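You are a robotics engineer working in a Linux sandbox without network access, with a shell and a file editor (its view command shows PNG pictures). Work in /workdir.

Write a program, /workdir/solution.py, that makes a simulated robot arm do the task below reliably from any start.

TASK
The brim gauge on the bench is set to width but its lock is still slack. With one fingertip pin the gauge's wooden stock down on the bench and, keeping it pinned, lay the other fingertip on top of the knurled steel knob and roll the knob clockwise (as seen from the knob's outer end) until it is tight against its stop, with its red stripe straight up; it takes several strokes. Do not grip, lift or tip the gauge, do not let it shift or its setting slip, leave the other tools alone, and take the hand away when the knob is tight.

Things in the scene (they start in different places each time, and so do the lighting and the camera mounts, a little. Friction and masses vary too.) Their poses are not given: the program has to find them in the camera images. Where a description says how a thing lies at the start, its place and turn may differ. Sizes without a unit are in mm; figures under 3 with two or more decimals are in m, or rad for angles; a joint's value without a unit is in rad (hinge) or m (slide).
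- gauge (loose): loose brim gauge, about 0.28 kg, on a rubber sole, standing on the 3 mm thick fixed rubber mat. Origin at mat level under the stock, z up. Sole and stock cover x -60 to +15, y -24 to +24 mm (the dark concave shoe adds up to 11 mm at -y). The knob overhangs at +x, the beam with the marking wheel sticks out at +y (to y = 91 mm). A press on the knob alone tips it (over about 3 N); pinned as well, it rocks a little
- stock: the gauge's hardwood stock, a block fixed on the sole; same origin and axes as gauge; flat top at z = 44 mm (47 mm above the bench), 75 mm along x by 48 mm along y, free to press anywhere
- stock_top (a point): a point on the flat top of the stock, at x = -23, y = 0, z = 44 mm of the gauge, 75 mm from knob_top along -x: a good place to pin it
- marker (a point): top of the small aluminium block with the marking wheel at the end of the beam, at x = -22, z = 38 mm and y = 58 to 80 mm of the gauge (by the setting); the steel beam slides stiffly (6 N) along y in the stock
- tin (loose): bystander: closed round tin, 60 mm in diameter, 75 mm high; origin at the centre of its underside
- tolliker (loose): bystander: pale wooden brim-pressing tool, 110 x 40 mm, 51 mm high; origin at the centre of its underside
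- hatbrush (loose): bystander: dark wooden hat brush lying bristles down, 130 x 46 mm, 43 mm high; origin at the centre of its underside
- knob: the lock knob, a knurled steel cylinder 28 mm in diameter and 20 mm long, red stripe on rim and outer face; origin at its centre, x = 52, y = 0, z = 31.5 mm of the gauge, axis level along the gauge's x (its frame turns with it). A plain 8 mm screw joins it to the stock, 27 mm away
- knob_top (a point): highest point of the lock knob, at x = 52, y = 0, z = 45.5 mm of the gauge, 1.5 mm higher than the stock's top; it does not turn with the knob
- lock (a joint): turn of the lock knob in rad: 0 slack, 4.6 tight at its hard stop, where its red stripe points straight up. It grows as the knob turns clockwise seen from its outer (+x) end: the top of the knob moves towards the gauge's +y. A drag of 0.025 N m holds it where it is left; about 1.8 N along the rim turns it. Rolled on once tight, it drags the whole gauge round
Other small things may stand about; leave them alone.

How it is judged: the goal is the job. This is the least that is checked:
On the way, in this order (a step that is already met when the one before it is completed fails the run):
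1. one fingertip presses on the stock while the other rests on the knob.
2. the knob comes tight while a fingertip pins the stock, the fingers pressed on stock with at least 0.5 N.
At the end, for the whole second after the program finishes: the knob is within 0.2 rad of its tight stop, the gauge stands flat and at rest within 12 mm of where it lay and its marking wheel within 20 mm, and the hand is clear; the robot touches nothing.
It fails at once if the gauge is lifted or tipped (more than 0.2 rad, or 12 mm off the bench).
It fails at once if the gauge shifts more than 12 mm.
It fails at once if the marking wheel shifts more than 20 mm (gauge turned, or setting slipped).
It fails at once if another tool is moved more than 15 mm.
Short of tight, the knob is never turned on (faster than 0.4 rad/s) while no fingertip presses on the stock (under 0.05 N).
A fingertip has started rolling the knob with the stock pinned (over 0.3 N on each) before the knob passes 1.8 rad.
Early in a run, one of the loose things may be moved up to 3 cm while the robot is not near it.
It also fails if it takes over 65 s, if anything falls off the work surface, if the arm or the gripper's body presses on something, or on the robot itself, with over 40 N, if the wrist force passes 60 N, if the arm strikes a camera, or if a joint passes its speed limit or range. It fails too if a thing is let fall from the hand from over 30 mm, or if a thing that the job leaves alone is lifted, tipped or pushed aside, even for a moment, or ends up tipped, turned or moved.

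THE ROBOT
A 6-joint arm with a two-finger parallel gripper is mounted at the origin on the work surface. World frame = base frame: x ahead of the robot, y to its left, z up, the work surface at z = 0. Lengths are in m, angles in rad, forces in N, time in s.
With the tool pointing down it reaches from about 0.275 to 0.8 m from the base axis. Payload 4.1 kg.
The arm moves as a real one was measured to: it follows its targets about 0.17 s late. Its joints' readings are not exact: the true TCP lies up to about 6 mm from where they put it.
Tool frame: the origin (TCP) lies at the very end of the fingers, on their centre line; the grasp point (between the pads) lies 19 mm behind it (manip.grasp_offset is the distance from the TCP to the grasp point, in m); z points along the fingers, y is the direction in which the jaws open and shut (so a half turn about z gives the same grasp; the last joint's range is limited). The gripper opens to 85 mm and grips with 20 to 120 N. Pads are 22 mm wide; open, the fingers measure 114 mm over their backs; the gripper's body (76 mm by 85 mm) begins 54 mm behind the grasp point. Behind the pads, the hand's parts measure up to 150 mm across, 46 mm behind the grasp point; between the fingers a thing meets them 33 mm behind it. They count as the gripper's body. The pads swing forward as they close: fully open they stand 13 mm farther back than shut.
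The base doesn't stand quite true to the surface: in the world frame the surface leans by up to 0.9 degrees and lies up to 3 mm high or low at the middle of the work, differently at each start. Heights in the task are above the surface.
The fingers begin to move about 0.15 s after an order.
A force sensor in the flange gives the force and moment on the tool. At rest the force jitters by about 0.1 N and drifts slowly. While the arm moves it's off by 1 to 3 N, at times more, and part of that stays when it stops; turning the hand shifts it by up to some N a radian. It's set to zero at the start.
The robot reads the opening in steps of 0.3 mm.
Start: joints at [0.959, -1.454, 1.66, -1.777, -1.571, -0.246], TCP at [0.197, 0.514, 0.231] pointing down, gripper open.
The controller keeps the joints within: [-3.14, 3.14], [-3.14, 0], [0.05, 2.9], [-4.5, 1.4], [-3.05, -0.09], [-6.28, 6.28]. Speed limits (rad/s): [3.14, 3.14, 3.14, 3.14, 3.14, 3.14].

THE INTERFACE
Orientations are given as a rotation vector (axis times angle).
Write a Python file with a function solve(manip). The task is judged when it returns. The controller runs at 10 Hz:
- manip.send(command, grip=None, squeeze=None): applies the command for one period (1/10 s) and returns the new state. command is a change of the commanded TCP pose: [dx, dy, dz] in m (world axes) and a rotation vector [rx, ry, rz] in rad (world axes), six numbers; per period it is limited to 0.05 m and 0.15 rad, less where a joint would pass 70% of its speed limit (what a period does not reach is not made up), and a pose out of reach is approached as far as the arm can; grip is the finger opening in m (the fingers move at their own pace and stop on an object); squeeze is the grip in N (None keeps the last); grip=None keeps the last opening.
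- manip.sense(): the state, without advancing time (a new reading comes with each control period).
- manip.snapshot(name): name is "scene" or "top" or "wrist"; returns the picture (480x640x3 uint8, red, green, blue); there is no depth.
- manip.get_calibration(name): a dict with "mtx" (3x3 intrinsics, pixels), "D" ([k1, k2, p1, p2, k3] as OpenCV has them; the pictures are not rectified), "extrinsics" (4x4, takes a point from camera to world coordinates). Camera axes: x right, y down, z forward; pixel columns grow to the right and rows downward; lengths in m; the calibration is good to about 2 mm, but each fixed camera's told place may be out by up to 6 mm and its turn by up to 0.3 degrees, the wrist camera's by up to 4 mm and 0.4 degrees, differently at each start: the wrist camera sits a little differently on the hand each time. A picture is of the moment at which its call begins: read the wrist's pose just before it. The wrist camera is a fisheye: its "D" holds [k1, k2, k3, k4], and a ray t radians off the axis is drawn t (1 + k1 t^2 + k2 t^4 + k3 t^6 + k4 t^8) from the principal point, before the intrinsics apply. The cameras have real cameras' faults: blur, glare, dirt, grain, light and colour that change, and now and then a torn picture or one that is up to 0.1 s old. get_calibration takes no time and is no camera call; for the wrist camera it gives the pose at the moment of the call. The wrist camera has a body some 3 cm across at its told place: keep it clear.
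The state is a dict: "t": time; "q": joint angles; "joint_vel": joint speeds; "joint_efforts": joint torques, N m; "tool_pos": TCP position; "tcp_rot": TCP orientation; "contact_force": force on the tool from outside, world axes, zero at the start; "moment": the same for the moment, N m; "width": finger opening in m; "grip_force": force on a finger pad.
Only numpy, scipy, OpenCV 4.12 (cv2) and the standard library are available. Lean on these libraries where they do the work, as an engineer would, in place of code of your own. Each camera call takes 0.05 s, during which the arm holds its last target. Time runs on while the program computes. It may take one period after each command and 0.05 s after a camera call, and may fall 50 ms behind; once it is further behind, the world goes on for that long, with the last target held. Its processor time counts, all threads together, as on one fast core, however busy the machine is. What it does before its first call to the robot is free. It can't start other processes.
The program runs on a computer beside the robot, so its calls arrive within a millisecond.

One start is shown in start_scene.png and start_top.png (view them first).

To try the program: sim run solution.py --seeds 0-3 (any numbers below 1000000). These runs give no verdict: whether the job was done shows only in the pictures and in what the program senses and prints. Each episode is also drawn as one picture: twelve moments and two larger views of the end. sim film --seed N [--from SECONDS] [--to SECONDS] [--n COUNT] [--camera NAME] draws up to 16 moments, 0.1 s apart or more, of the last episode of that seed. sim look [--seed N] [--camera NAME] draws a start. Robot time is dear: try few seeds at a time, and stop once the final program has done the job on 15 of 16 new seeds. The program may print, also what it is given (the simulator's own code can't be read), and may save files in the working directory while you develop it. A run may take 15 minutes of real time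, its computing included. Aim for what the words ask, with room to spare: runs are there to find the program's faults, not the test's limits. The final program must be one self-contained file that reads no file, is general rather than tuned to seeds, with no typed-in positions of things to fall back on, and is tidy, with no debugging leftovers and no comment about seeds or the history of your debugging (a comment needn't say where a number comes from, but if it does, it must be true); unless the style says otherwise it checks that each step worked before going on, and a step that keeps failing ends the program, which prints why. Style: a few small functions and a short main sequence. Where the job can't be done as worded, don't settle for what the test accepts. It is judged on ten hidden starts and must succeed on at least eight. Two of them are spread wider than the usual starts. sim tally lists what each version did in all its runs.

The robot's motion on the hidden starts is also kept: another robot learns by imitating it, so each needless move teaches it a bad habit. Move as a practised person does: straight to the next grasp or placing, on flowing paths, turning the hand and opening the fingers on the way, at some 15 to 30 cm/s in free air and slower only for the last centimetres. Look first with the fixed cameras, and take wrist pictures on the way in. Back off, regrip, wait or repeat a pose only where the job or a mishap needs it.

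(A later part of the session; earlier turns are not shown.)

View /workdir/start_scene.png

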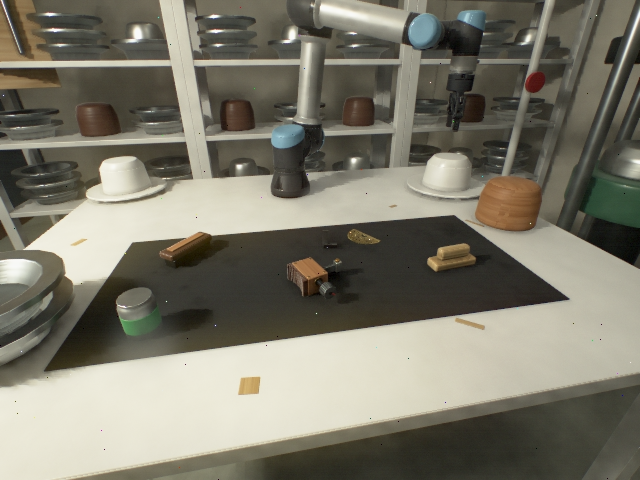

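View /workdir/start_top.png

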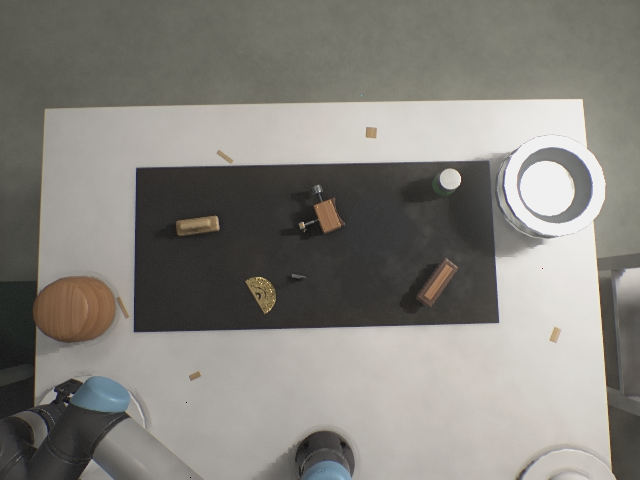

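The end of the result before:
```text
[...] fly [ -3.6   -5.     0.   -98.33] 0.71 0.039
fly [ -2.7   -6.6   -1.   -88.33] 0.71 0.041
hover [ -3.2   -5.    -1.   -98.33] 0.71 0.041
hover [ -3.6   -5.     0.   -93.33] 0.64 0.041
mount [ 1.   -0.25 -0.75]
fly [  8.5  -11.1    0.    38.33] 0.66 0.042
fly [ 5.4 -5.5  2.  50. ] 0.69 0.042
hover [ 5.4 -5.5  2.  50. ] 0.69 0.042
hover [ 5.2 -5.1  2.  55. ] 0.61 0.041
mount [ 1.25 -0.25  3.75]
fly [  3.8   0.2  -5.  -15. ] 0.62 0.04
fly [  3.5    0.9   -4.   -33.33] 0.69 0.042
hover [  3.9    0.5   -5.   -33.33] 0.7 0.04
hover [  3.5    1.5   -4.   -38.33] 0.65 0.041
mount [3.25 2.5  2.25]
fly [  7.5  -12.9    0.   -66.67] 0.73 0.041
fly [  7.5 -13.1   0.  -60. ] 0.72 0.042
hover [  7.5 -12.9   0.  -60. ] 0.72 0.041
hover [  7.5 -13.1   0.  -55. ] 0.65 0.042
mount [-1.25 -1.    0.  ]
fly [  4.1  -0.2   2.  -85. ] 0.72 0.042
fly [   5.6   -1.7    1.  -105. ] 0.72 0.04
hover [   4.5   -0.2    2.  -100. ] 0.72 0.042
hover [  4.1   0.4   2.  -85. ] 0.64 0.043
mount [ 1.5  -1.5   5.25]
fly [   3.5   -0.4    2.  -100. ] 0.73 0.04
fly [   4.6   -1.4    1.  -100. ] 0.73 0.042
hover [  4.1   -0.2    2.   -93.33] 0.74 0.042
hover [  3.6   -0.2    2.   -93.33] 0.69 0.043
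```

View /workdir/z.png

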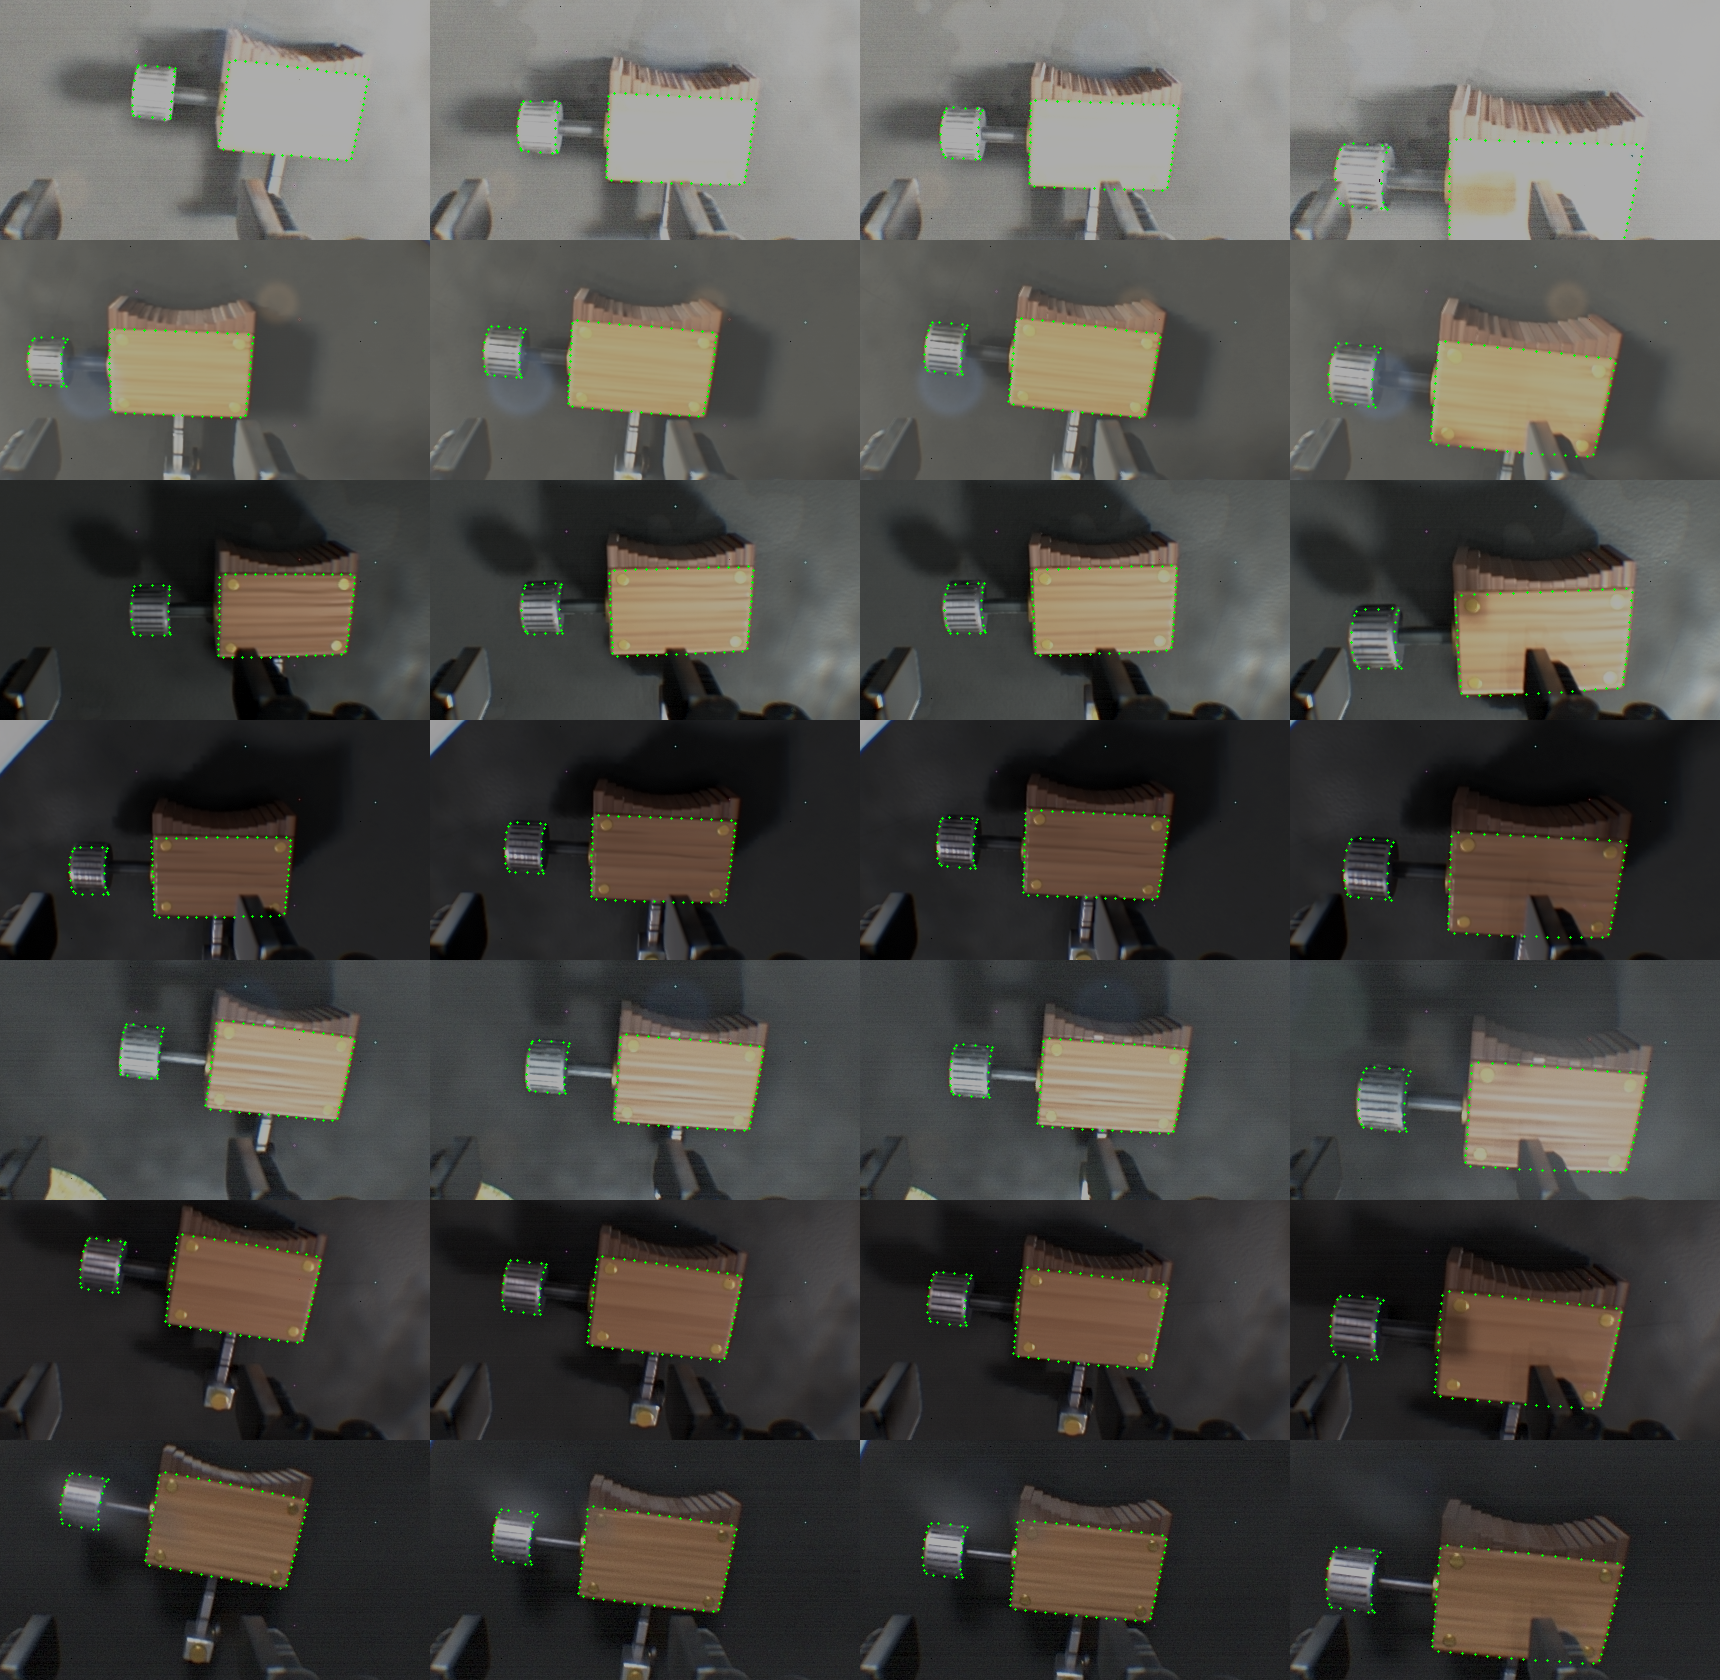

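```bash
cd /workdir; cp vis.py ex3.py; cat >> ex3.py <<'E'
import pickle,time
W=.070
PIN=np.array([0,W/2+.0075,-.009]); SPAN=W+.0075
def hand(yaw,tilt=0):
    return Rot.from_euler('z',yaw)*Rot.from_euler('y',-tilt)*Rot.from_matrix([[0,-1,0],[-1,0,0],[0,0,-1]])
class Arm:
    def __init__(s,m):
        s.m=m; s.s=m.sense(); s.p=np.array(s.s['tool_pos']); s.R=Rot.from_rotvec(s.s['tcp_rot']); s.log=[]; s.pics=[]; s.tag=''; s.me=np.zeros(3); s.b=np.zeros(6)
    def go(s,p,R,grip=None):
        s.s=s.m.send(np.r_[p-s.p,(R*s.R.inv()).as_rotvec()],grip=grip); s.p=np.array(p); s.R=R
        s.log.append((s.tag,s.p.copy(),R.as_rotvec(),s.s))
    def at(s,P,yaw,tilt):
        R=hand(yaw,tilt); s.go(P-R.apply(PIN),R)
    def pic(s):
        st=s.m.sense();c=shifted(s.m.get_calibration('wrist'),Rot.from_rotvec(st['tcp_rot']).apply(s.me));im=s.m.snapshot('wrist');s.pics.append((s.tag,st,c,im));return im,c,st
    def raw(s): return np.r_[s.s['contact_force'],s.s['moment']]
    def loads(s):
        w=s.raw()-s.b;R=Rot.from_rotvec(s.s['tcp_rot'])
        M=w[3:]+np.cross(R.apply([0,0,-.271]-PIN),w[:3])
        M=R.inv().apply(M)
        return w[2],M[0]/SPAN,M[2]/SPAN
def solve(m):
    a=Arm(m)
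    cal=m.get_calibration('top'); top=m.snapshot('top')
    a.me,_=mount_error(*a.pic())
    g=search(top,cal,(.55,0),(.33,.48))[0][4]
    T=.07; SW=.105
    R1=hand(g[3],T); p1=g[:3]+[0,0,.07]-R1.apply(PIN)
    p0,R0=a.p,a.R; rv=(R1*R0.inv()).as_rotvec()
    N=32; a.tag='fly'
    for i in range(1,N+1):
        u=(1-np.cos(np.pi*i/N))/2
        a.go(p0+(p1-p0)*u,Rot.from_rotvec(rv*u)*R0,W)
    a.go(a.p,a.R)
    im,c,_=a.pic(); g,sc=fit_gauge(im,c,g,WIDE+FINE); print(g,sc,a.me)
    P=world(g,[-.0045,0,0]); yaw=g[3]-SW
    a.tag='down'
    for i in range(1,9): a.at(P+[0,0,.07-.058*i/8],g[3]-SW*i/8,T)
    P=P+[0,0,.012]; a.tag='touch'; B=[]
    for i in range(40):
        P=P-[0,0,.0008]; a.at(P,yaw,T)
        if a.s['grip_force']>.3: break
        B.append(a.raw())
    a.b=np.mean(B[-5:],0)
    zt=(a.s['tool_pos']+a.R.apply(PIN))[2]+2*a.s['grip_force']/40000
    print('touch',zt,'seen',g[2]); P[2]=zt-.0012
    a.tag='pin'
    for i in range(6): a.at(P,yaw,T)
    a.pic(); a.tag='lower'; t=T
    while t>-.02:
        t-=.002; a.at(P,yaw,t)
        if a.loads()[1]>6: break
    a.tag='rest'
    for i in range(5): a.at(P,yaw,t)
    a.pic()
    ease=lambda n:(1-np.cos(np.pi*np.arange(1,n+1)/n))/2
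    for k in range(5):
        a.tag=f'roll{k}'
        for u in ease(12): a.at(P,yaw+2*SW*u,t)
        a.at(P,yaw+2*SW,t);a.at(P,yaw+2*SW,t);a.pic()
        a.tag='lift'
        for u in ease(4): a.at(P,yaw+2*SW,t+.04*u)
        if k==4: break
        a.tag='back'
        for u in ease(6): a.at(P,yaw+2*SW*(1-u),t+.04)
        a.tag='set'
        for u in ease(4): a.at(P,yaw,t+.04*(1-u))
        a.at(P,yaw,t);a.pic()
    a.tag='up'
    for u in ease(8): a.at(P+[0,0,.06*u],yaw+2*SW,t+.04)
    a.go(a.p,a.R);a.go(a.p,a.R);im,c,_=a.pic(); print('moved',fit_gauge(im,c,g,WIDE+FINE)[0]-g)
    pickle.dump(dict(g=g,log=a.log,pics=a.pics,b=a.b),open(f'/workdir/data/ex3_{time.time():.2f}.pkl','wb'))
E
cat > t4.py <<'E'
from ex3 import *
import glob,sys
np.set_printoptions(precision=2,suppress=True,linewidth=200)
d=pickle.load(open(sorted(glob.glob('data/ex3*'))[-1],'rb'))
a=Arm.__new__(Arm);a.b=d['b']
for tag,p,r,s in d['log']:
    if tag in('fly','down'):continue
    a.s=s;R=Rot.from_rotvec(s['tcp_rot']);Rc=Rot.from_rotvec(r)
    F=Rot.from_euler('z',-d['g'][3]).apply(a.raw()[:3]-a.b[:3])
    y=-R.apply([0,1,0])
    print(f"{tag:6s}{s['t']:6.2f} tilt {y[2]*1e3:6.1f} sw {((np.arctan2(y[1],y[0])-d['g'][3]+np.pi)%(2*np.pi)-np.pi)*SPAN*1e3:6.1f}",'dP',(s['tool_pos']+R.apply(PIN)-p-Rc.apply(PIN))*1e3,'F',F,'ld',np.array(a.loads()[1:]),round(2*s['grip_force'],2),round(s['width']*1e3,1))
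o=[im[200:420,130:530,::-1] for _,_,_,im in d['pics'][1:]]
o+=[o[0]*0]*(-len(o)%4)
cv2.imwrite('z.png',cv2.vconcat([cv2.hconcat(o[i:i+4]) for i in range(0,len(o),4)]))
E
sim run ex3.py --seeds 1; python3 t4.py
```

View /workdir/z.png

```text
seed 1: ran (25.85 s)
  peaks (forces smoothed over 0.04 s; joint_speed as a share of its limit): {'wrist_N': 21.31, 'joint_speed': 0.18}
  printed:
    [0.5905     0.0471     0.047      1.69032925] 0.7293035 [0.00325 0.0025  0.00225]
    touch 0.05084488908042759 seen 0.047
    moved [0.0004 0.0025 0.     0.195 ]
seed 1 drawn, picture: /workdir/pics/film_10_1.png
1 run
touch   4.35 tilt   70.0 sw   -7.5 dP [0.02 0.01 5.48] F [ 0.25  0.33 -0.79] ld [-0.96 -0.2 ] 0.0 69.9
touch   4.45 tilt   70.0 sw   -7.9 dP [-0.08  0.01  2.54] F [-0.49  0.26 -0.64] ld [ 1.46 -0.05] 0.0 69.9
touch   4.55 tilt   70.0 sw   -8.1 dP [-0.04  0.01  1.63] F [-0.   -0.23 -0.51] ld [-0.17  0.11] 0.0 69.9
touch   4.65 tilt   69.9 sw   -8.1 dP [-0.01 -0.    1.37] F [-0.5   0.11 -0.1 ] ld [1.64 0.07] 0.0 69.9
touch   4.75 tilt   69.9 sw   -8.1 dP [-0.   -0.    1.29] F [ 0.26 -0.08 -0.17] ld [-0.97  0.1 ] 0.0 69.9
touch   4.85 tilt   70.0 sw   -8.1 dP [-0.01  0.01  1.27] F [-0.01 -0.32  0.11] ld [-0.13  0.23] 0.0 69.9
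touch   4.95 tilt   69.9 sw   -8.1 dP [-0.   -0.    1.26] F [-0.45  0.04 -0.15] ld [1.47 0.05] 0.0 69.9
touch   5.05 tilt   69.9 sw   -8.1 dP [-0.   -0.    1.26] F [-0.09  0.15 -0.02] ld [ 0.28 -0.04] 0.0 69.9
touch   5.15 tilt   69.9 sw   -8.1 dP [ 0.   -0.    1.26] F [ 0.08 -0.19  0.34] ld [-0.19  0.09] 0.0 69.9
touch   5.25 tilt   69.9 sw   -8.1 dP [-0.    0.    1.26] F [ 0.44  0.   -0.17] ld [-1.47 -0.1 ] 0.0 69.9
touch   5.35 tilt   69.9 sw   -8.1 dP [ 0.   -0.    1.26] F [ 0.03  0.   -0.01] ld [-0.09 -0.01] 0.0 69.9
touch   5.45 tilt   69.9 sw   -8.1 dP [ 0.04 -0.02  1.32] F [0.11 1.78 5.04] ld [ 0.95 -0.14] 5.0 69.9
pin     5.55 tilt   69.6 sw   -8.1 dP [ 0.16 -0.05  0.86] F [ 1.2   6.18 13.39] ld [ 0.76 -0.28] 13.23 69.9
pin     5.65 tilt   69.5 sw   -8.1 dP [ 0.19 -0.05  0.85] F [ 1.3   7.1  14.07] ld [ 0.71 -0.51] 14.03 69.9
pin     5.75 tilt   69.5 sw   -8.1 dP [ 0.19 -0.05  0.84] F [ 1.38  7.03 14.25] ld [ 0.42 -0.42] 14.13 69.9
pin     5.85 tilt   69.5 sw   -8.1 dP [ 0.19 -0.05  0.84] F [ 1.33  7.15 14.37] ld [ 0.65 -0.33] 14.18 69.9
pin     5.95 tilt   69.5 sw   -8.1 dP [ 0.2  -0.05  0.85] F [ 1.36  7.24 14.26] ld [ 0.56 -0.42] 14.19 69.9
pin     6.05 tilt   69.5 sw   -8.1 dP [ 0.2  -0.05  0.85] F [ 1.44  7.15 14.36] ld [ 0.34 -0.4 ] 14.2 69.9
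lower   6.20 tilt   69.2 sw   -8.1 dP [ 0.2  -0.08  0.85] F [ 1.3   7.32 14.57] ld [ 0.41 -0.53] 14.25 69.9
lower   6.30 tilt   68.1 sw   -8.1 dP [ 0.2  -0.08  0.86] F [ 1.21  7.42 14.37] ld [ 0.75 -0.61] 14.33 69.9
lower   6.40 tilt   66.4 sw   -8.1 dP [ 0.2  -0.08  0.85] F [ 1.26  7.71 14.67] ld [ 0.76 -0.6 ] 14.43 69.9
lower   6.50 tilt   64.5 sw   -8.1 dP [ 0.2  -0.07  0.86] F [ 1.13  7.42 14.56] ld [ 1.16 -0.42] 14.54 69.9
lower   6.60 tilt   62.6 sw   -8.1 dP [ 0.2  -0.07  0.87] F [ 1.46  7.14 14.54] ld [ 0.02 -0.49] 14.65 69.9
lower   6.70 tilt   60.6 sw   -8.1 dP [ 0.21 -0.07  0.88] F [ 1.3   7.51 14.91] ld [ 1.   -0.52] 14.75 69.9
lower   6.80 tilt   58.6 sw   -8.1 dP [ 0.21 -0.07  0.88] F [ 1.54  7.32 14.62] ld [ 0.14 -0.43] 14.87 69.9
lower   6.90 tilt   56.6 sw   -8.1 dP [ 0.21 -0.06  0.89] F [ 1.62  7.34 14.87] ld [ 0.24 -0.45] 14.98 69.9
lower   7.00 tilt   54.6 sw   -8.1 dP [ 0.2  -0.06  0.89] F [ 1.67  7.06 15.21] ld [ 0.1  -0.27] 15.1 69.9
lower   7.10 tilt   52.6 sw   -8.1 dP [ 0.21 -0.05  0.9 ] F [ 1.42  7.31 15.21] ld [ 1.17 -0.35] 15.21 69.9
lower   7.20 tilt   50.6 sw   -8.1 dP [ 0.21 -0.05  0.92] F [ 1.37  7.62 15.32] ld [ 1.7  -0.46] 15.33 69.9
lower   7.30 tilt   48.6 sw   -8.1 dP [ 0.21 -0.05  0.92] F [ 1.39  7.79 15.26] ld [ 1.81 -0.55] 15.46 69.9
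lower   7.40 tilt   46.6 sw   -8.1 dP [ 0.21 -0.05  0.92] F [ 1.39  7.64 15.71] ld [ 2.09 -0.35] 15.58 69.9
lower   7.50 tilt   44.6 sw   -8.1 dP [ 0.21 -0.04  0.94] F [ 1.76  8.09 15.98] ld [ 1.23 -0.58] 15.7 69.9
lower   7.60 tilt   42.6 sw   -8.1 dP [ 0.21 -0.04  0.93] F [ 1.81  8.01 15.96] ld [ 1.2  -0.53] 15.83 69.9
lower   7.70 tilt   40.6 sw   -8.1 dP [ 0.21 -0.03  0.95] F [ 1.57  7.85 16.1 ] ld [ 2.17 -0.36] 15.96 69.9
lower   7.80 tilt   38.6 sw   -8.1 dP [ 0.21 -0.04  0.95] F [ 1.73  7.99 16.72] ld [ 2.07 -0.52] 16.09 69.9
lower   7.90 tilt   36.6 sw   -8.1 dP [ 0.22 -0.03  0.96] F [ 1.72  7.96 16.42] ld [ 2.1  -0.42] 16.21 69.9
lower   8.00 tilt   34.6 sw   -8.1 dP [ 0.22 -0.03  0.97] F [ 1.71  7.83 16.86] ld [ 2.33 -0.31] 16.34 69.9
lower   8.10 tilt   32.6 sw   -8.1 dP [ 0.22 -0.03  0.98] F [ 1.72  8.04 17.02] ld [ 2.58 -0.44] 16.47 69.9
lower   8.20 tilt   30.6 sw   -8.1 dP [ 0.22 -0.02  0.99] F [ 2.09  7.82 16.92] ld [ 1.42 -0.33] 16.61 69.9
lower   8.30 tilt   28.6 sw   -8.1 dP [ 0.23 -0.02  0.99] F [ 1.95  8.23 17.28] ld [ 2.46 -0.46] 16.74 69.9
lower   8.40 tilt   26.6 sw   -8.1 dP [ 0.23 -0.02  1.01] F [ 1.99  8.16 17.34] ld [ 2.41 -0.4 ] 16.87 69.9
lower   8.50 tilt   24.6 sw   -8.1 dP [ 0.23 -0.01  1.02] F [ 2.1   8.16 17.42] ld [ 2.26 -0.35] 17.0 69.9
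lower   8.60 tilt   22.6 sw   -8.1 dP [ 0.23 -0.01  1.02] F [ 2.43  8.63 17.37] ld [ 1.47 -0.66] 17.13 69.9
lower   8.70 tilt   20.6 sw   -8.1 dP [ 0.23 -0.01  1.03] F [ 2.27  8.77 17.57] ld [ 2.25 -0.64] 17.26 69.9
lower   8.80 tilt   18.6 sw   -8.1 dP [ 0.24 -0.01  1.04] F [ 2.48  8.78 17.51] ld [ 1.66 -0.65] 17.38 69.9
lower   8.90 tilt   16.6 sw   -8.1 dP [ 0.24 -0.    1.05] F [ 2.48  8.94 18.31] ld [ 3.01 -0.67] 17.74 69.9
lower   9.00 tilt   14.7 sw   -8.1 dP [0.24 0.02 1.07] F [ 2.42  9.1  18.53] ld [ 4.59 -0.75] 18.2 69.9
lower   9.10 tilt   12.8 sw   -8.1 dP [0.26 0.04 1.09] F [ 2.32  9.15 18.84] ld [ 6.77 -0.68] 18.66 69.9
rest    9.20 tilt   11.1 sw   -8.1 dP [0.29 0.06 1.13] F [ 2.25  8.96 19.37] ld [ 8.56 -0.7 ] 19.01 69.9
rest    9.30 tilt   10.2 sw   -8.1 dP [0.29 0.08 1.14] F [ 2.38  8.88 19.5 ] ld [ 8.78 -0.88] 19.1 69.9
rest    9.40 tilt    9.9 sw   -8.1 dP [0.3  0.09 1.15] F [ 2.35  8.93 19.33] ld [ 9.14 -1.09] 19.13 69.9
rest    9.50 tilt    9.8 sw   -8.1 dP [0.31 0.09 1.15] F [ 2.46  8.91 19.4 ] ld [ 8.93 -1.08] 19.13 69.9
rest    9.60 tilt    9.8 sw   -8.1 dP [0.31 0.09 1.15] F [ 2.36  8.82 19.52] ld [ 9.38 -1.05] 19.13 69.9
roll0   9.75 tilt    9.8 sw   -8.1 dP [0.31 0.08 1.15] F [ 2.35  8.86 19.61] ld [ 9.51 -0.91] 19.04 69.9
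roll0   9.85 tilt    9.8 sw   -7.9 dP [0.37 0.07 1.16] F [ 1.87  7.25 17.69] ld [ 9.51 -0.02] 17.42 69.9
roll0   9.95 tilt    9.8 sw   -7.3 dP [0.56 0.03 1.17] F [ 1.23  3.91 14.95] ld [9.08 1.79] 15.24 69.9
roll0  10.05 tilt    9.8 sw   -6.3 dP [0.7  0.   1.17] F [ 1.18  1.24 14.69] ld [8.57 2.84] 14.4 69.9
roll0  10.15 tilt    9.8 sw   -4.9 dP [0.85 0.02 1.21] F [ 0.87 -1.14 13.29] ld [9.02 2.8 ] 12.94 69.9
roll0  10.25 tilt    9.7 sw   -3.1 dP [0.94 0.04 1.22] F [ 0.68 -2.34 11.71] ld [8.47 2.73] 12.12 69.9
roll0  10.35 tilt    9.6 sw   -1.1 dP [0.99 0.02 1.23] F [ 0.37 -3.06 11.64] ld [9.29 2.92] 11.73 69.9
roll0  10.45 tilt    9.5 sw    0.9 dP [1.02 0.02 1.24] F [ 0.92 -3.75 11.83] ld [7.15 3.06] 11.53 69.9
roll0  10.55 tilt    9.4 sw    2.9 dP [ 1.03 -0.    1.25] F [ 0.46 -3.69 10.59] ld [8.   2.85] 11.44 69.9
roll0  10.65 tilt    9.3 sw    4.7 dP [ 1.03 -0.    1.25] F [ 0.39 -3.88 10.71] ld [7.92 2.86] 11.39 69.9
roll0  10.75 tilt    9.2 sw    6.1 dP [ 1.04 -0.01  1.25] F [ 0.2  -4.05 10.64] ld [8.48 2.97] 11.37 69.9
roll0  10.85 tilt    9.2 sw    7.2 dP [ 1.03 -0.01  1.25] F [ 0.77 -4.07 11.05] ld [6.94 2.92] 11.33 69.9
roll0  10.95 tilt    9.1 sw    7.8 dP [ 1.02 -0.    1.24] F [ 0.48 -4.17 10.76] ld [7.54 2.89] 11.36 69.9
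roll0  11.05 tilt    9.1 sw    8.0 dP [ 1.03 -0.01  1.24] F [ 0.57 -4.2  10.65] ld [7.21 2.79] 11.31 69.9
lift   11.20 tilt    9.7 sw    8.1 dP [1.01 0.02 1.22] F [ 0.17 -4.24 10.26] ld [7.46 2.6 ] 10.98 69.9
lift   11.30 tilt   13.5 sw    8.1 dP [ 0.97 -0.04  1.16] F [-0.64 -4.39  8.44] ld [4.36 1.65] 9.47 69.9
lift   11.40 tilt   23.0 sw    8.2 dP [ 0.95 -0.09  1.1 ] F [-0.63 -4.86  8.2 ] ld [2.83 1.09] 8.93 69.9
lift   11.50 tilt   34.8 sw    8.2 dP [ 0.94 -0.12  1.05] F [-0.7  -4.66  7.68] ld [3.29 0.88] 8.42 69.9
back   11.60 tilt   43.3 sw    8.0 dP [ 0.92 -0.14  1.03] F [-0.23 -4.38  7.16] ld [1.75 0.74] 8.11 69.9
back   11.70 tilt   47.0 sw    7.3 dP [ 0.9  -0.16  1.01] F [-0.78 -3.76  6.71] ld [2.57 0.29] 8.03 69.9
back   11.80 tilt   48.4 sw    5.2 dP [ 0.86 -0.17  1.  ] F [-0.69 -2.2   7.74] ld [ 1.79 -0.15] 8.71 69.9
back   11.90 tilt   48.9 sw    1.9 dP [ 0.71 -0.16  0.97] F [-0.01 -0.1  10.06] ld [ 1.02 -0.21] 10.31 69.9
back   12.00 tilt   49.1 sw   -1.7 dP [ 0.66 -0.18  0.97] F [-0.9   0.16  9.46] ld [ 3.55 -0.13] 10.6 69.9
back   12.10 tilt   49.2 sw   -4.9 dP [ 0.66 -0.19  0.96] F [-0.01  0.5   9.51] ld [ 0.12 -0.19] 10.71 69.9
set    12.20 tilt   48.7 sw   -6.9 dP [ 0.66 -0.21  0.96] F [ 0.02  1.3  10.18] ld [-0.2  -0.59] 10.93 69.9
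set    12.30 tilt   44.8 sw   -7.7 dP [ 0.66 -0.22  0.97] F [ 0.24  1.36 11.15] ld [ 0.7  -0.69] 11.15 69.9
set    12.40 tilt   35.2 sw   -8.0 dP [ 0.66 -0.2   1.  ] F [-0.16  1.64 11.57] ld [ 2.56 -0.72] 11.79 69.9
set    12.50 tilt   23.4 sw   -8.1 dP [ 0.68 -0.17  1.05] F [ 0.43  1.87 12.62] ld [ 0.63 -0.84] 12.44 69.9
set    12.60 tilt   14.9 sw   -8.1 dP [ 0.68 -0.13  1.08] F [ 0.39  2.17 13.45] ld [ 1.56 -0.9 ] 13.24 69.9
roll1  12.75 tilt   10.6 sw   -8.1 dP [ 0.71 -0.1   1.14] F [ 0.37  2.46 13.85] ld [ 5.55 -0.89] 13.66 69.9
roll1  12.85 tilt    9.9 sw   -7.9 dP [ 0.74 -0.08  1.15] F [ 0.76  1.28 13.53] ld [5.12 1.21] 13.39 69.9
roll1  12.95 tilt    9.8 sw   -7.3 dP [ 0.78 -0.07  1.16] F [ 0.65  0.87 13.45] ld [6.56 2.28] 13.2 69.9
roll1  13.05 tilt    9.7 sw   -6.3 dP [ 0.82 -0.09  1.19] F [ 0.54  0.47 13.4 ] ld [7.79 2.51] 13.34 69.9
roll1  13.15 tilt    9.6 sw   -4.9 dP [ 0.9  -0.08  1.22] F [ 0.18 -1.15 12.4 ] ld [7.74 2.56] 12.43 69.9
roll1  13.25 tilt    9.5 sw   -3.1 dP [ 0.97 -0.07  1.23] F [ 0.79 -3.17 11.67] ld [5.21 2.83] 11.83 69.9
roll1  13.35 tilt    9.5 sw   -1.1 dP [ 1.02 -0.07  1.25] F [ 0.03 -3.57 11.24] ld [7.69 2.98] 11.56 69.9
roll1  13.45 tilt    9.4 sw    0.9 dP [ 1.03 -0.06  1.25] F [-0.07 -3.42 11.35] ld [8.2  2.75] 11.41 69.9
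roll1  13.55 tilt    9.3 sw    2.9 dP [ 1.04 -0.05  1.25] F [ 0.37 -3.96 10.81] ld [6.57 2.92] 11.37 69.9
roll1  13.65 tilt    9.2 sw    4.7 dP [ 1.04 -0.05  1.25] F [ 0.03 -4.26 10.48] ld [7.78 3.18] 11.35 69.9
roll1  13.75 tilt    9.1 sw    6.1 dP [ 1.04 -0.05  1.25] F [ 0.22 -4.18 10.69] ld [7.37 2.91] 11.35 69.9
roll1  13.85 tilt    9.1 sw    7.2 dP [ 1.03 -0.04  1.25] F [ 0.44 -4.1  10.15] ld [6.3  2.79] 11.32 69.9
roll1  13.95 tilt    9.1 sw    7.8 dP [ 1.03 -0.04  1.25] F [ 0.26 -3.65 10.25] ld [6.81 2.54] 11.28 69.9
roll1  14.05 tilt    9.0 sw    8.0 dP [ 1.02 -0.04  1.24] F [ 0.19 -3.91 10.62] ld [7.21 2.72] 11.34 69.9
lift   14.20 tilt    9.6 sw    8.1 dP [ 1.02 -0.02  1.23] F [ 0.3  -4.2  10.25] ld [6.26 2.62] 10.95 69.9
lift   14.30 tilt   13.5 sw    8.1 dP [ 0.97 -0.07  1.16] F [-0.79 -4.16  8.55] ld [3.72 1.52] 9.37 69.9
lift   14.40 tilt   22.9 sw    8.2 dP [ 0.97 -0.12  1.1 ] F [-0.69 -4.08  8.16] ld [1.64 0.58] 8.85 69.9
lift   14.50 tilt   34.8 sw    8.2 dP [ 0.95 -0.16  1.05] F [-0.23 -4.06  6.95] ld [0.23 0.61] 8.35 69.9
back   14.60 tilt   43.3 sw    8.0 dP [ 0.93 -0.18  1.03] F [-0.3  -4.68  6.9 ] ld [0.81 0.83] 8.05 69.9
back   14.70 tilt   47.0 sw    7.3 dP [ 0.91 -0.19  1.02] F [-0.77 -4.53  7.08] ld [1.72 0.7 ] 7.96 69.9
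back   14.80 tilt   48.3 sw    5.2 dP [ 0.88 -0.2   1.01] F [-0.99 -3.05  7.76] ld [2.14 0.3 ] 8.42 69.9
back   14.90 tilt   48.9 sw    1.9 dP [ 0.71 -0.18  0.97] F [-0.2   0.03  9.48] ld [ 1.07 -0.52] 10.29 69.9
back   15.00 tilt   49.1 sw   -1.7 dP [ 0.67 -0.19  0.96] F [-1.08  0.24 10.15] ld [ 4.14 -0.17] 10.58 69.9
back   15.10 tilt   49.2 sw   -4.9 dP [ 0.66 -0.19  0.97] F [-1.19  1.4  10.63] ld [ 4.61 -0.55] 10.71 69.9
set    15.20 tilt   48.7 sw   -6.9 dP [ 0.66 -0.21  0.96] F [-0.56  1.27  9.69] ld [ 1.52 -0.48] 10.89 69.9
set    15.30 tilt   44.8 sw   -7.7 dP [ 0.66 -0.22  0.97] F [0.37 1.64 9.87] ld [-0.2  -0.83] 11.12 69.9
set    15.40 tilt   35.2 sw   -8.0 dP [ 0.65 -0.2   0.99] F [ 0.23  1.26 11.13] ld [ 0.96 -0.49] 11.76 69.9
set    15.50 tilt   23.4 sw   -8.1 dP [ 0.66 -0.17  1.04] F [-0.24  1.5  11.75] ld [ 2.15 -0.64] 12.58 69.9
set    15.60 tilt   14.9 sw   -8.1 dP [ 0.68 -0.13  1.08] F [-0.3   2.25 12.43] ld [ 3.44 -0.81] 13.2 69.9
roll2  15.75 tilt   10.6 sw   -8.1 dP [ 0.71 -0.1   1.14] F [ 0.14  2.46 12.89] ld [ 5.74 -0.79] 13.63 69.9
roll2  15.85 tilt    9.9 sw   -7.9 dP [ 0.75 -0.08  1.16] F [ 0.3   1.69 12.79] ld [6.49 1.1 ] 13.36 69.9
roll2  15.95 tilt    9.8 sw   -7.3 dP [ 0.78 -0.07  1.16] F [ 0.15  1.26 12.7 ] ld [7.92 2.17] 13.17 69.9
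roll2  16.05 tilt    9.7 sw   -6.3 dP [ 0.82 -0.08  1.19] F [ 0.38  0.79 12.96] ld [8.19 2.3 ] 13.32 69.9
roll2  16.15 tilt    9.6 sw   -4.9 dP [ 0.91 -0.08  1.22] F [-0.06 -1.34 11.74] ld [8.37 2.67] 12.4 69.9
roll2  16.25 tilt    9.5 sw   -3.1 dP [ 0.98 -0.07  1.24] F [ 0.41 -2.17 11.17] ld [6.3  2.47] 11.82 69.9
roll2  16.35 tilt    9.5 sw   -1.1 dP [ 1.02 -0.07  1.25] F [-0.31 -2.83 10.95] ld [8.75 2.73] 11.55 69.9
roll2  16.45 tilt    9.4 sw    0.9 dP [ 1.03 -0.06  1.25] F [ 0.24 -3.64 10.75] ld [6.84 2.8 ] 11.41 69.9
roll2  16.55 tilt    9.3 sw    2.9 dP [ 1.03 -0.06  1.25] F [ 0.29 -3.43 10.79] ld [6.83 2.67] 11.37 69.9
roll2  16.65 tilt    9.2 sw    4.7 dP [ 1.04 -0.05  1.26] F [ 0.27 -3.62 10.98] ld [7.04 2.81] 11.34 69.9
roll2  16.75 tilt    9.1 sw    6.1 dP [ 1.04 -0.05  1.25] F [ 0.2  -3.48 11.16] ld [7.48 2.73] 11.36 69.9
roll2  16.85 tilt    9.1 sw    7.2 dP [ 1.03 -0.04  1.25] F [ 0.23 -3.81 10.67] ld [7.22 2.72] 11.35 69.9
roll2  16.95 tilt    9.1 sw    7.8 dP [ 1.03 -0.04  1.25] F [-0.08 -3.45 10.77] ld [8.26 2.5 ] 11.22 69.9
roll2  17.05 tilt    9.0 sw    8.0 dP [ 1.02 -0.05  1.24] F [-0.12 -3.65 10.93] ld [8.32 2.54] 11.3 69.9
lift   17.20 tilt    9.6 sw    8.1 dP [ 1.02 -0.02  1.23] F [ 0.03 -3.8  10.43] ld [7.27 2.54] 11.02 69.9
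lift   17.30 tilt   13.5 sw    8.1 dP [ 0.97 -0.07  1.16] F [-0.95 -4.05  8.74] ld [4.15 1.45] 9.35 69.9
lift   17.40 tilt   22.9 sw    8.2 dP [ 0.97 -0.12  1.1 ] F [-1.14 -4.54  7.94] ld [3.19 0.86] 8.83 69.9
lift   17.50 tilt   34.8 sw    8.2 dP [ 0.95 -0.16  1.05] F [-0.82 -4.69  7.32] ld [2.47 0.92] 8.34 69.9
back   17.60 tilt   43.3 sw    8.0 dP [ 0.93 -0.18  1.03] F [-0.59 -4.52  7.44] ld [1.94 0.79] 8.04 69.9
back   17.70 tilt   47.0 sw    7.3 dP [ 0.91 -0.19  1.01] F [-0.25 -4.25  6.59] ld [-0.24  0.52] 7.95 69.9
back   17.80 tilt   48.3 sw    5.2 dP [ 0.88 -0.21  1.01] F [-0.67 -2.81  8.23] ld [ 0.96 -0.07] 8.38 69.9
back   17.90 tilt   48.9 sw    1.9 dP [ 0.71 -0.17  0.97] F [-0.2  -0.38  9.58] ld [ 1.08 -0.17] 10.28 69.9
back   18.00 tilt   49.1 sw   -1.7 dP [ 0.67 -0.19  0.97] F [-0.22  0.63 10.13] ld [ 1.23 -0.42] 10.59 69.9
back   18.10 tilt   49.2 sw   -4.9 dP [ 0.66 -0.19  0.97] F [-0.38  0.22 10.08] ld [ 1.54 -0.11] 10.72 69.9
set    18.20 tilt   48.7 sw   -6.9 dP [ 0.66 -0.21  0.96] F [-0.79  1.   10.63] ld [ 2.44 -0.27] 10.88 69.9
set    18.30 tilt   44.8 sw   -7.7 dP [ 0.66 -0.22  0.97] F [-0.21  1.05 10.52] ld [ 1.7  -0.42] 11.1 69.9
set    18.40 tilt   35.2 sw   -8.0 dP [ 0.66 -0.2   1.  ] F [-0.07  1.31 11.3 ] ld [ 1.99 -0.49] 11.75 69.9
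set    18.50 tilt   23.4 sw   -8.1 dP [ 0.66 -0.17  1.04] F [ 0.21  2.38 12.39] ld [ 1.43 -1.03] 12.59 69.9
set    18.60 tilt   14.9 sw   -8.1 dP [ 0.69 -0.13  1.09] F [ 0.08  2.14 12.6 ] ld [ 2.31 -0.83] 13.17 69.9
roll3  18.75 tilt   10.6 sw   -8.1 dP [ 0.71 -0.1   1.14] F [-0.32  1.71 13.26] ld [ 7.27 -0.36] 13.61 69.9
roll3  18.85 tilt    9.9 sw   -7.9 dP [ 0.74 -0.08  1.15] F [ 0.02  0.78 13.02] ld [7.16 1.67] 13.34 69.9
roll3  18.95 tilt    9.8 sw   -7.3 dP [ 0.79 -0.08  1.17] F [-0.28  0.45 12.59] ld [8.92 2.67] 13.16 69.9
roll3  19.05 tilt    9.7 sw   -6.3 dP [ 0.82 -0.09  1.19] F [ 0.26  0.11 12.53] ld [8.29 2.7 ] 13.31 69.9
roll3  19.15 tilt    9.6 sw   -4.9 dP [ 0.91 -0.08  1.23] F [-0.26 -1.08 11.63] ld [8.94 2.55] 12.39 69.9
roll3  19.25 tilt    9.5 sw   -3.1 dP [ 0.98 -0.07  1.24] F [-0.15 -2.89 11.72] ld [8.41 2.89] 11.82 69.9
roll3  19.35 tilt    9.5 sw   -1.1 dP [ 1.02 -0.07  1.25] F [ 0.24 -3.53 10.74] ld [6.82 2.94] 11.54 69.9
roll3  19.45 tilt    9.4 sw    0.9 dP [ 1.03 -0.06  1.25] F [-0.68 -3.31 11.02] ld [10.06  2.8 ] 11.42 69.9
roll3  19.55 tilt    9.3 sw    2.9 dP [ 1.04 -0.05  1.25] F [-0.02 -3.82 10.65] ld [7.93 2.99] 11.36 69.9
roll3  19.65 tilt    9.2 sw    4.7 dP [ 1.04 -0.05  1.26] F [ 0.14 -3.32 10.98] ld [7.48 2.56] 11.34 69.9
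roll3  19.75 tilt    9.3 sw    6.1 dP [1.12 0.04 1.28] F [ 0.7  -5.03 10.16] ld [9.62 4.16] 10.94 69.9
roll3  19.85 tilt    9.4 sw    7.2 dP [1.17 0.13 1.31] F [ 1.2  -5.91 10.22] ld [9.53 4.77] 11.01 69.9
roll3  19.95 tilt    9.4 sw    7.8 dP [1.18 0.15 1.32] F [ 1.53 -6.02 10.33] ld [8.83 4.73] 10.96 69.9
roll3  20.05 tilt    9.4 sw    8.0 dP [1.2  0.18 1.32] F [ 1.68 -5.89 10.21] ld [8.78 4.75] 10.98 69.9
lift   20.20 tilt   10.0 sw    8.1 dP [1.18 0.2  1.32] F [ 1.44 -5.83 10.14] ld [7.67 4.17] 10.74 69.9
lift   20.30 tilt   13.7 sw    8.2 dP [1.11 0.1  1.24] F [ 0.18 -5.51  8.19] ld [4.73 2.39] 9.2 69.9
lift   20.40 tilt   23.1 sw    8.2 dP [1.09 0.02 1.18] F [ 0.27 -5.65  7.8 ] ld [2.36 0.9 ] 8.98 69.9
lift   20.50 tilt   34.9 sw    8.2 dP [ 1.07 -0.01  1.14] F [ 0.18 -5.75  7.63] ld [3.07 0.98] 8.6 69.9
back   20.60 tilt   43.4 sw    8.1 dP [ 1.04 -0.05  1.11] F [ 0.06 -5.33  7.71] ld [3.6  0.73] 8.36 69.9
back   20.70 tilt   47.2 sw    7.3 dP [ 1.02 -0.06  1.09] F [-0.05 -5.31  8.14] ld [3.59 0.56] 8.23 69.9
back   20.80 tilt   48.5 sw    5.2 dP [ 0.96 -0.06  1.05] F [-0.76 -3.93  6.55] ld [ 4.05 -0.21] 7.39 69.9
back   20.90 tilt   49.0 sw    1.9 dP [ 0.78 -0.08  0.98] F [-0.83 -0.48  8.72] ld [ 4.51 -0.48] 9.99 69.9
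back   21.00 tilt   49.2 sw   -1.7 dP [ 0.68 -0.16  0.96] F [0.35 0.3  9.81] ld [ 0.1  -0.39] 10.54 69.9
back   21.10 tilt   49.3 sw   -4.9 dP [ 0.66 -0.18  0.96] F [-0.39  0.87  9.89] ld [ 1.91 -0.35] 10.75 69.9
set    21.20 tilt   48.7 sw   -6.9 dP [ 0.66 -0.2   0.96] F [-0.05  0.34  9.57] ld [ 0.21 -0.19] 10.81 69.9
set    21.30 tilt   44.8 sw   -7.7 dP [ 0.66 -0.21  0.97] F [ 0.44  0.84 10.39] ld [-0.11 -0.64] 10.93 69.9
set    21.40 tilt   35.2 sw   -8.0 dP [ 0.66 -0.19  1.  ] F [ 0.18  1.31 11.17] ld [ 1.41 -0.56] 11.48 69.9
set    21.50 tilt   23.4 sw   -8.1 dP [ 0.67 -0.16  1.04] F [ 0.47  2.17 12.29] ld [ 0.7  -1.01] 12.51 69.9
set    21.60 tilt   14.9 sw   -8.1 dP [ 0.67 -0.13  1.08] F [ 0.01  1.88 12.65] ld [ 1.99 -0.67] 12.94 69.9
roll4  21.75 tilt   10.5 sw   -8.1 dP [ 0.69 -0.12  1.11] F [ 0.2   1.84 12.96] ld [ 3.4  -0.78] 13.08 69.9
roll4  21.85 tilt    9.8 sw   -7.9 dP [ 0.72 -0.11  1.12] F [ 0.41  1.26 12.88] ld [3.72 0.83] 13.05 69.9
roll4  21.95 tilt    9.6 sw   -7.3 dP [ 0.76 -0.1   1.14] F [ 0.22  0.81 12.16] ld [5.38 2.99] 13.03 69.9
roll4  22.05 tilt    9.6 sw   -6.3 dP [ 0.84 -0.12  1.16] F [-0.05 -1.5  11.13] ld [6.71 3.81] 11.87 69.9
roll4  22.15 tilt    9.7 sw   -4.9 dP [ 0.99 -0.05  1.18] F [ 0.97 -3.68  9.99] ld [5.   3.87] 10.71 69.9
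roll4  22.25 tilt    9.8 sw   -3.1 dP [1.06 0.06 1.2 ] F [ 1.45 -4.95 10.65] ld [7.07 4.92] 10.9 69.9
roll4  22.35 tilt   10.1 sw   -1.1 dP [1.12 0.22 1.24] F [ 3.03 -5.16 10.84] ld [7.49 4.9 ] 10.96 69.9
roll4  22.45 tilt   10.2 sw    0.9 dP [1.14 0.35 1.26] F [ 3.9  -5.55 10.52] ld [8.01 5.51] 11.23 69.9
roll4  22.55 tilt   10.1 sw    2.9 dP [1.17 0.37 1.3 ] F [ 4.17 -5.91 11.03] ld [8.25 5.53] 11.6 69.9
roll4  22.65 tilt   10.2 sw    4.7 dP [1.19 0.48 1.33] F [ 4.85 -5.82 11.6 ] ld [9.22 5.75] 11.9 69.9
roll4  22.75 tilt   10.0 sw    6.2 dP [1.21 0.48 1.36] F [ 4.23 -6.74 11.49] ld [9.94 6.28] 12.2 69.9
roll4  22.85 tilt   10.0 sw    7.2 dP [1.23 0.48 1.38] F [ 4.65 -6.76 11.72] ld [10.    6.25] 12.28 69.9
roll4  22.95 tilt   10.0 sw    7.8 dP [1.24 0.54 1.39] F [ 5.55 -6.9  12.41] ld [8.41 6.25] 12.4 69.9
roll4  23.05 tilt   10.1 sw    8.0 dP [1.24 0.56 1.4 ] F [ 5.79 -6.39 12.05] ld [7.6  6.03] 12.44 69.9
lift   23.20 tilt   10.6 sw    8.1 dP [1.24 0.57 1.39] F [ 5.36 -6.68 12.07] ld [7.51 5.64] 12.24 69.9
lift   23.30 tilt   14.3 sw    8.2 dP [1.18 0.44 1.32] F [ 3.58 -6.31 10.54] ld [4.49 3.33] 10.71 69.9
lift   23.40 tilt   23.5 sw    8.2 dP [1.15 0.31 1.25] F [ 2.66 -6.13  9.39] ld [3.13 1.11] 10.04 69.9
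lift   23.50 tilt   35.3 sw    8.2 dP [1.13 0.26 1.21] F [ 3.07 -5.73  9.06] ld [1.64 0.84] 9.7 69.9
up     23.60 tilt   43.9 sw    8.2 dP [ 1.04  0.21 -0.97] F [ 2.5  -5.28  6.9 ] ld [1.78 0.82] 7.67 69.9
up     23.70 tilt   48.1 sw    8.1 dP [ 0.02 -0.   -6.84] F [-0.19 -1.34 -1.74] ld [0.79 0.57] 0.0 69.9
up     23.80 tilt   49.5 sw    8.1 dP [ -0.09  -0.02 -12.26] F [-0.96 -1.   -1.63] ld [3.42 0.6 ] 0.0 69.9
up     23.90 tilt   49.9 sw    8.1 dP [ -0.04  -0.01 -16.04] F [-0.39 -0.67 -1.41] ld [1.41 0.21] 0.0 69.9
up     24.00 tilt   50.0 sw    8.1 dP [  0.05  -0.01 -17.5 ] F [ 0.31 -1.11 -1.31] ld [-0.72  0.6 ] 0.0 69.9
up     24.10 tilt   50.0 sw    8.1 dP [  0.13  -0.01 -16.32] F [-0.65  0.01 -0.78] ld [ 2.29 -0.1 ] 0.0 69.9
up     24.20 tilt   49.9 sw    8.1 dP [  0.17  -0.02 -12.67] F [-0.57 -0.69 -0.57] ld [2.33 0.29] 0.0 69.9
up     24.30 tilt   49.8 sw    8.1 dP [ 0.18 -0.01 -7.08] F [-0.75 -0.95 -0.59] ld [3.18 0.47] 0.0 69.9
up     24.40 tilt   49.8 sw    8.1 dP [ 0.15 -0.01 -2.55] F [-0.16 -0.78 -1.3 ] ld [0.82 0.28] 0.0 69.9
up     24.50 tilt   49.9 sw    8.1 dP [ 0.08  0.   -0.77] F [-0.22 -1.05 -1.33] ld [1.05 0.44] 0.0 69.9
```

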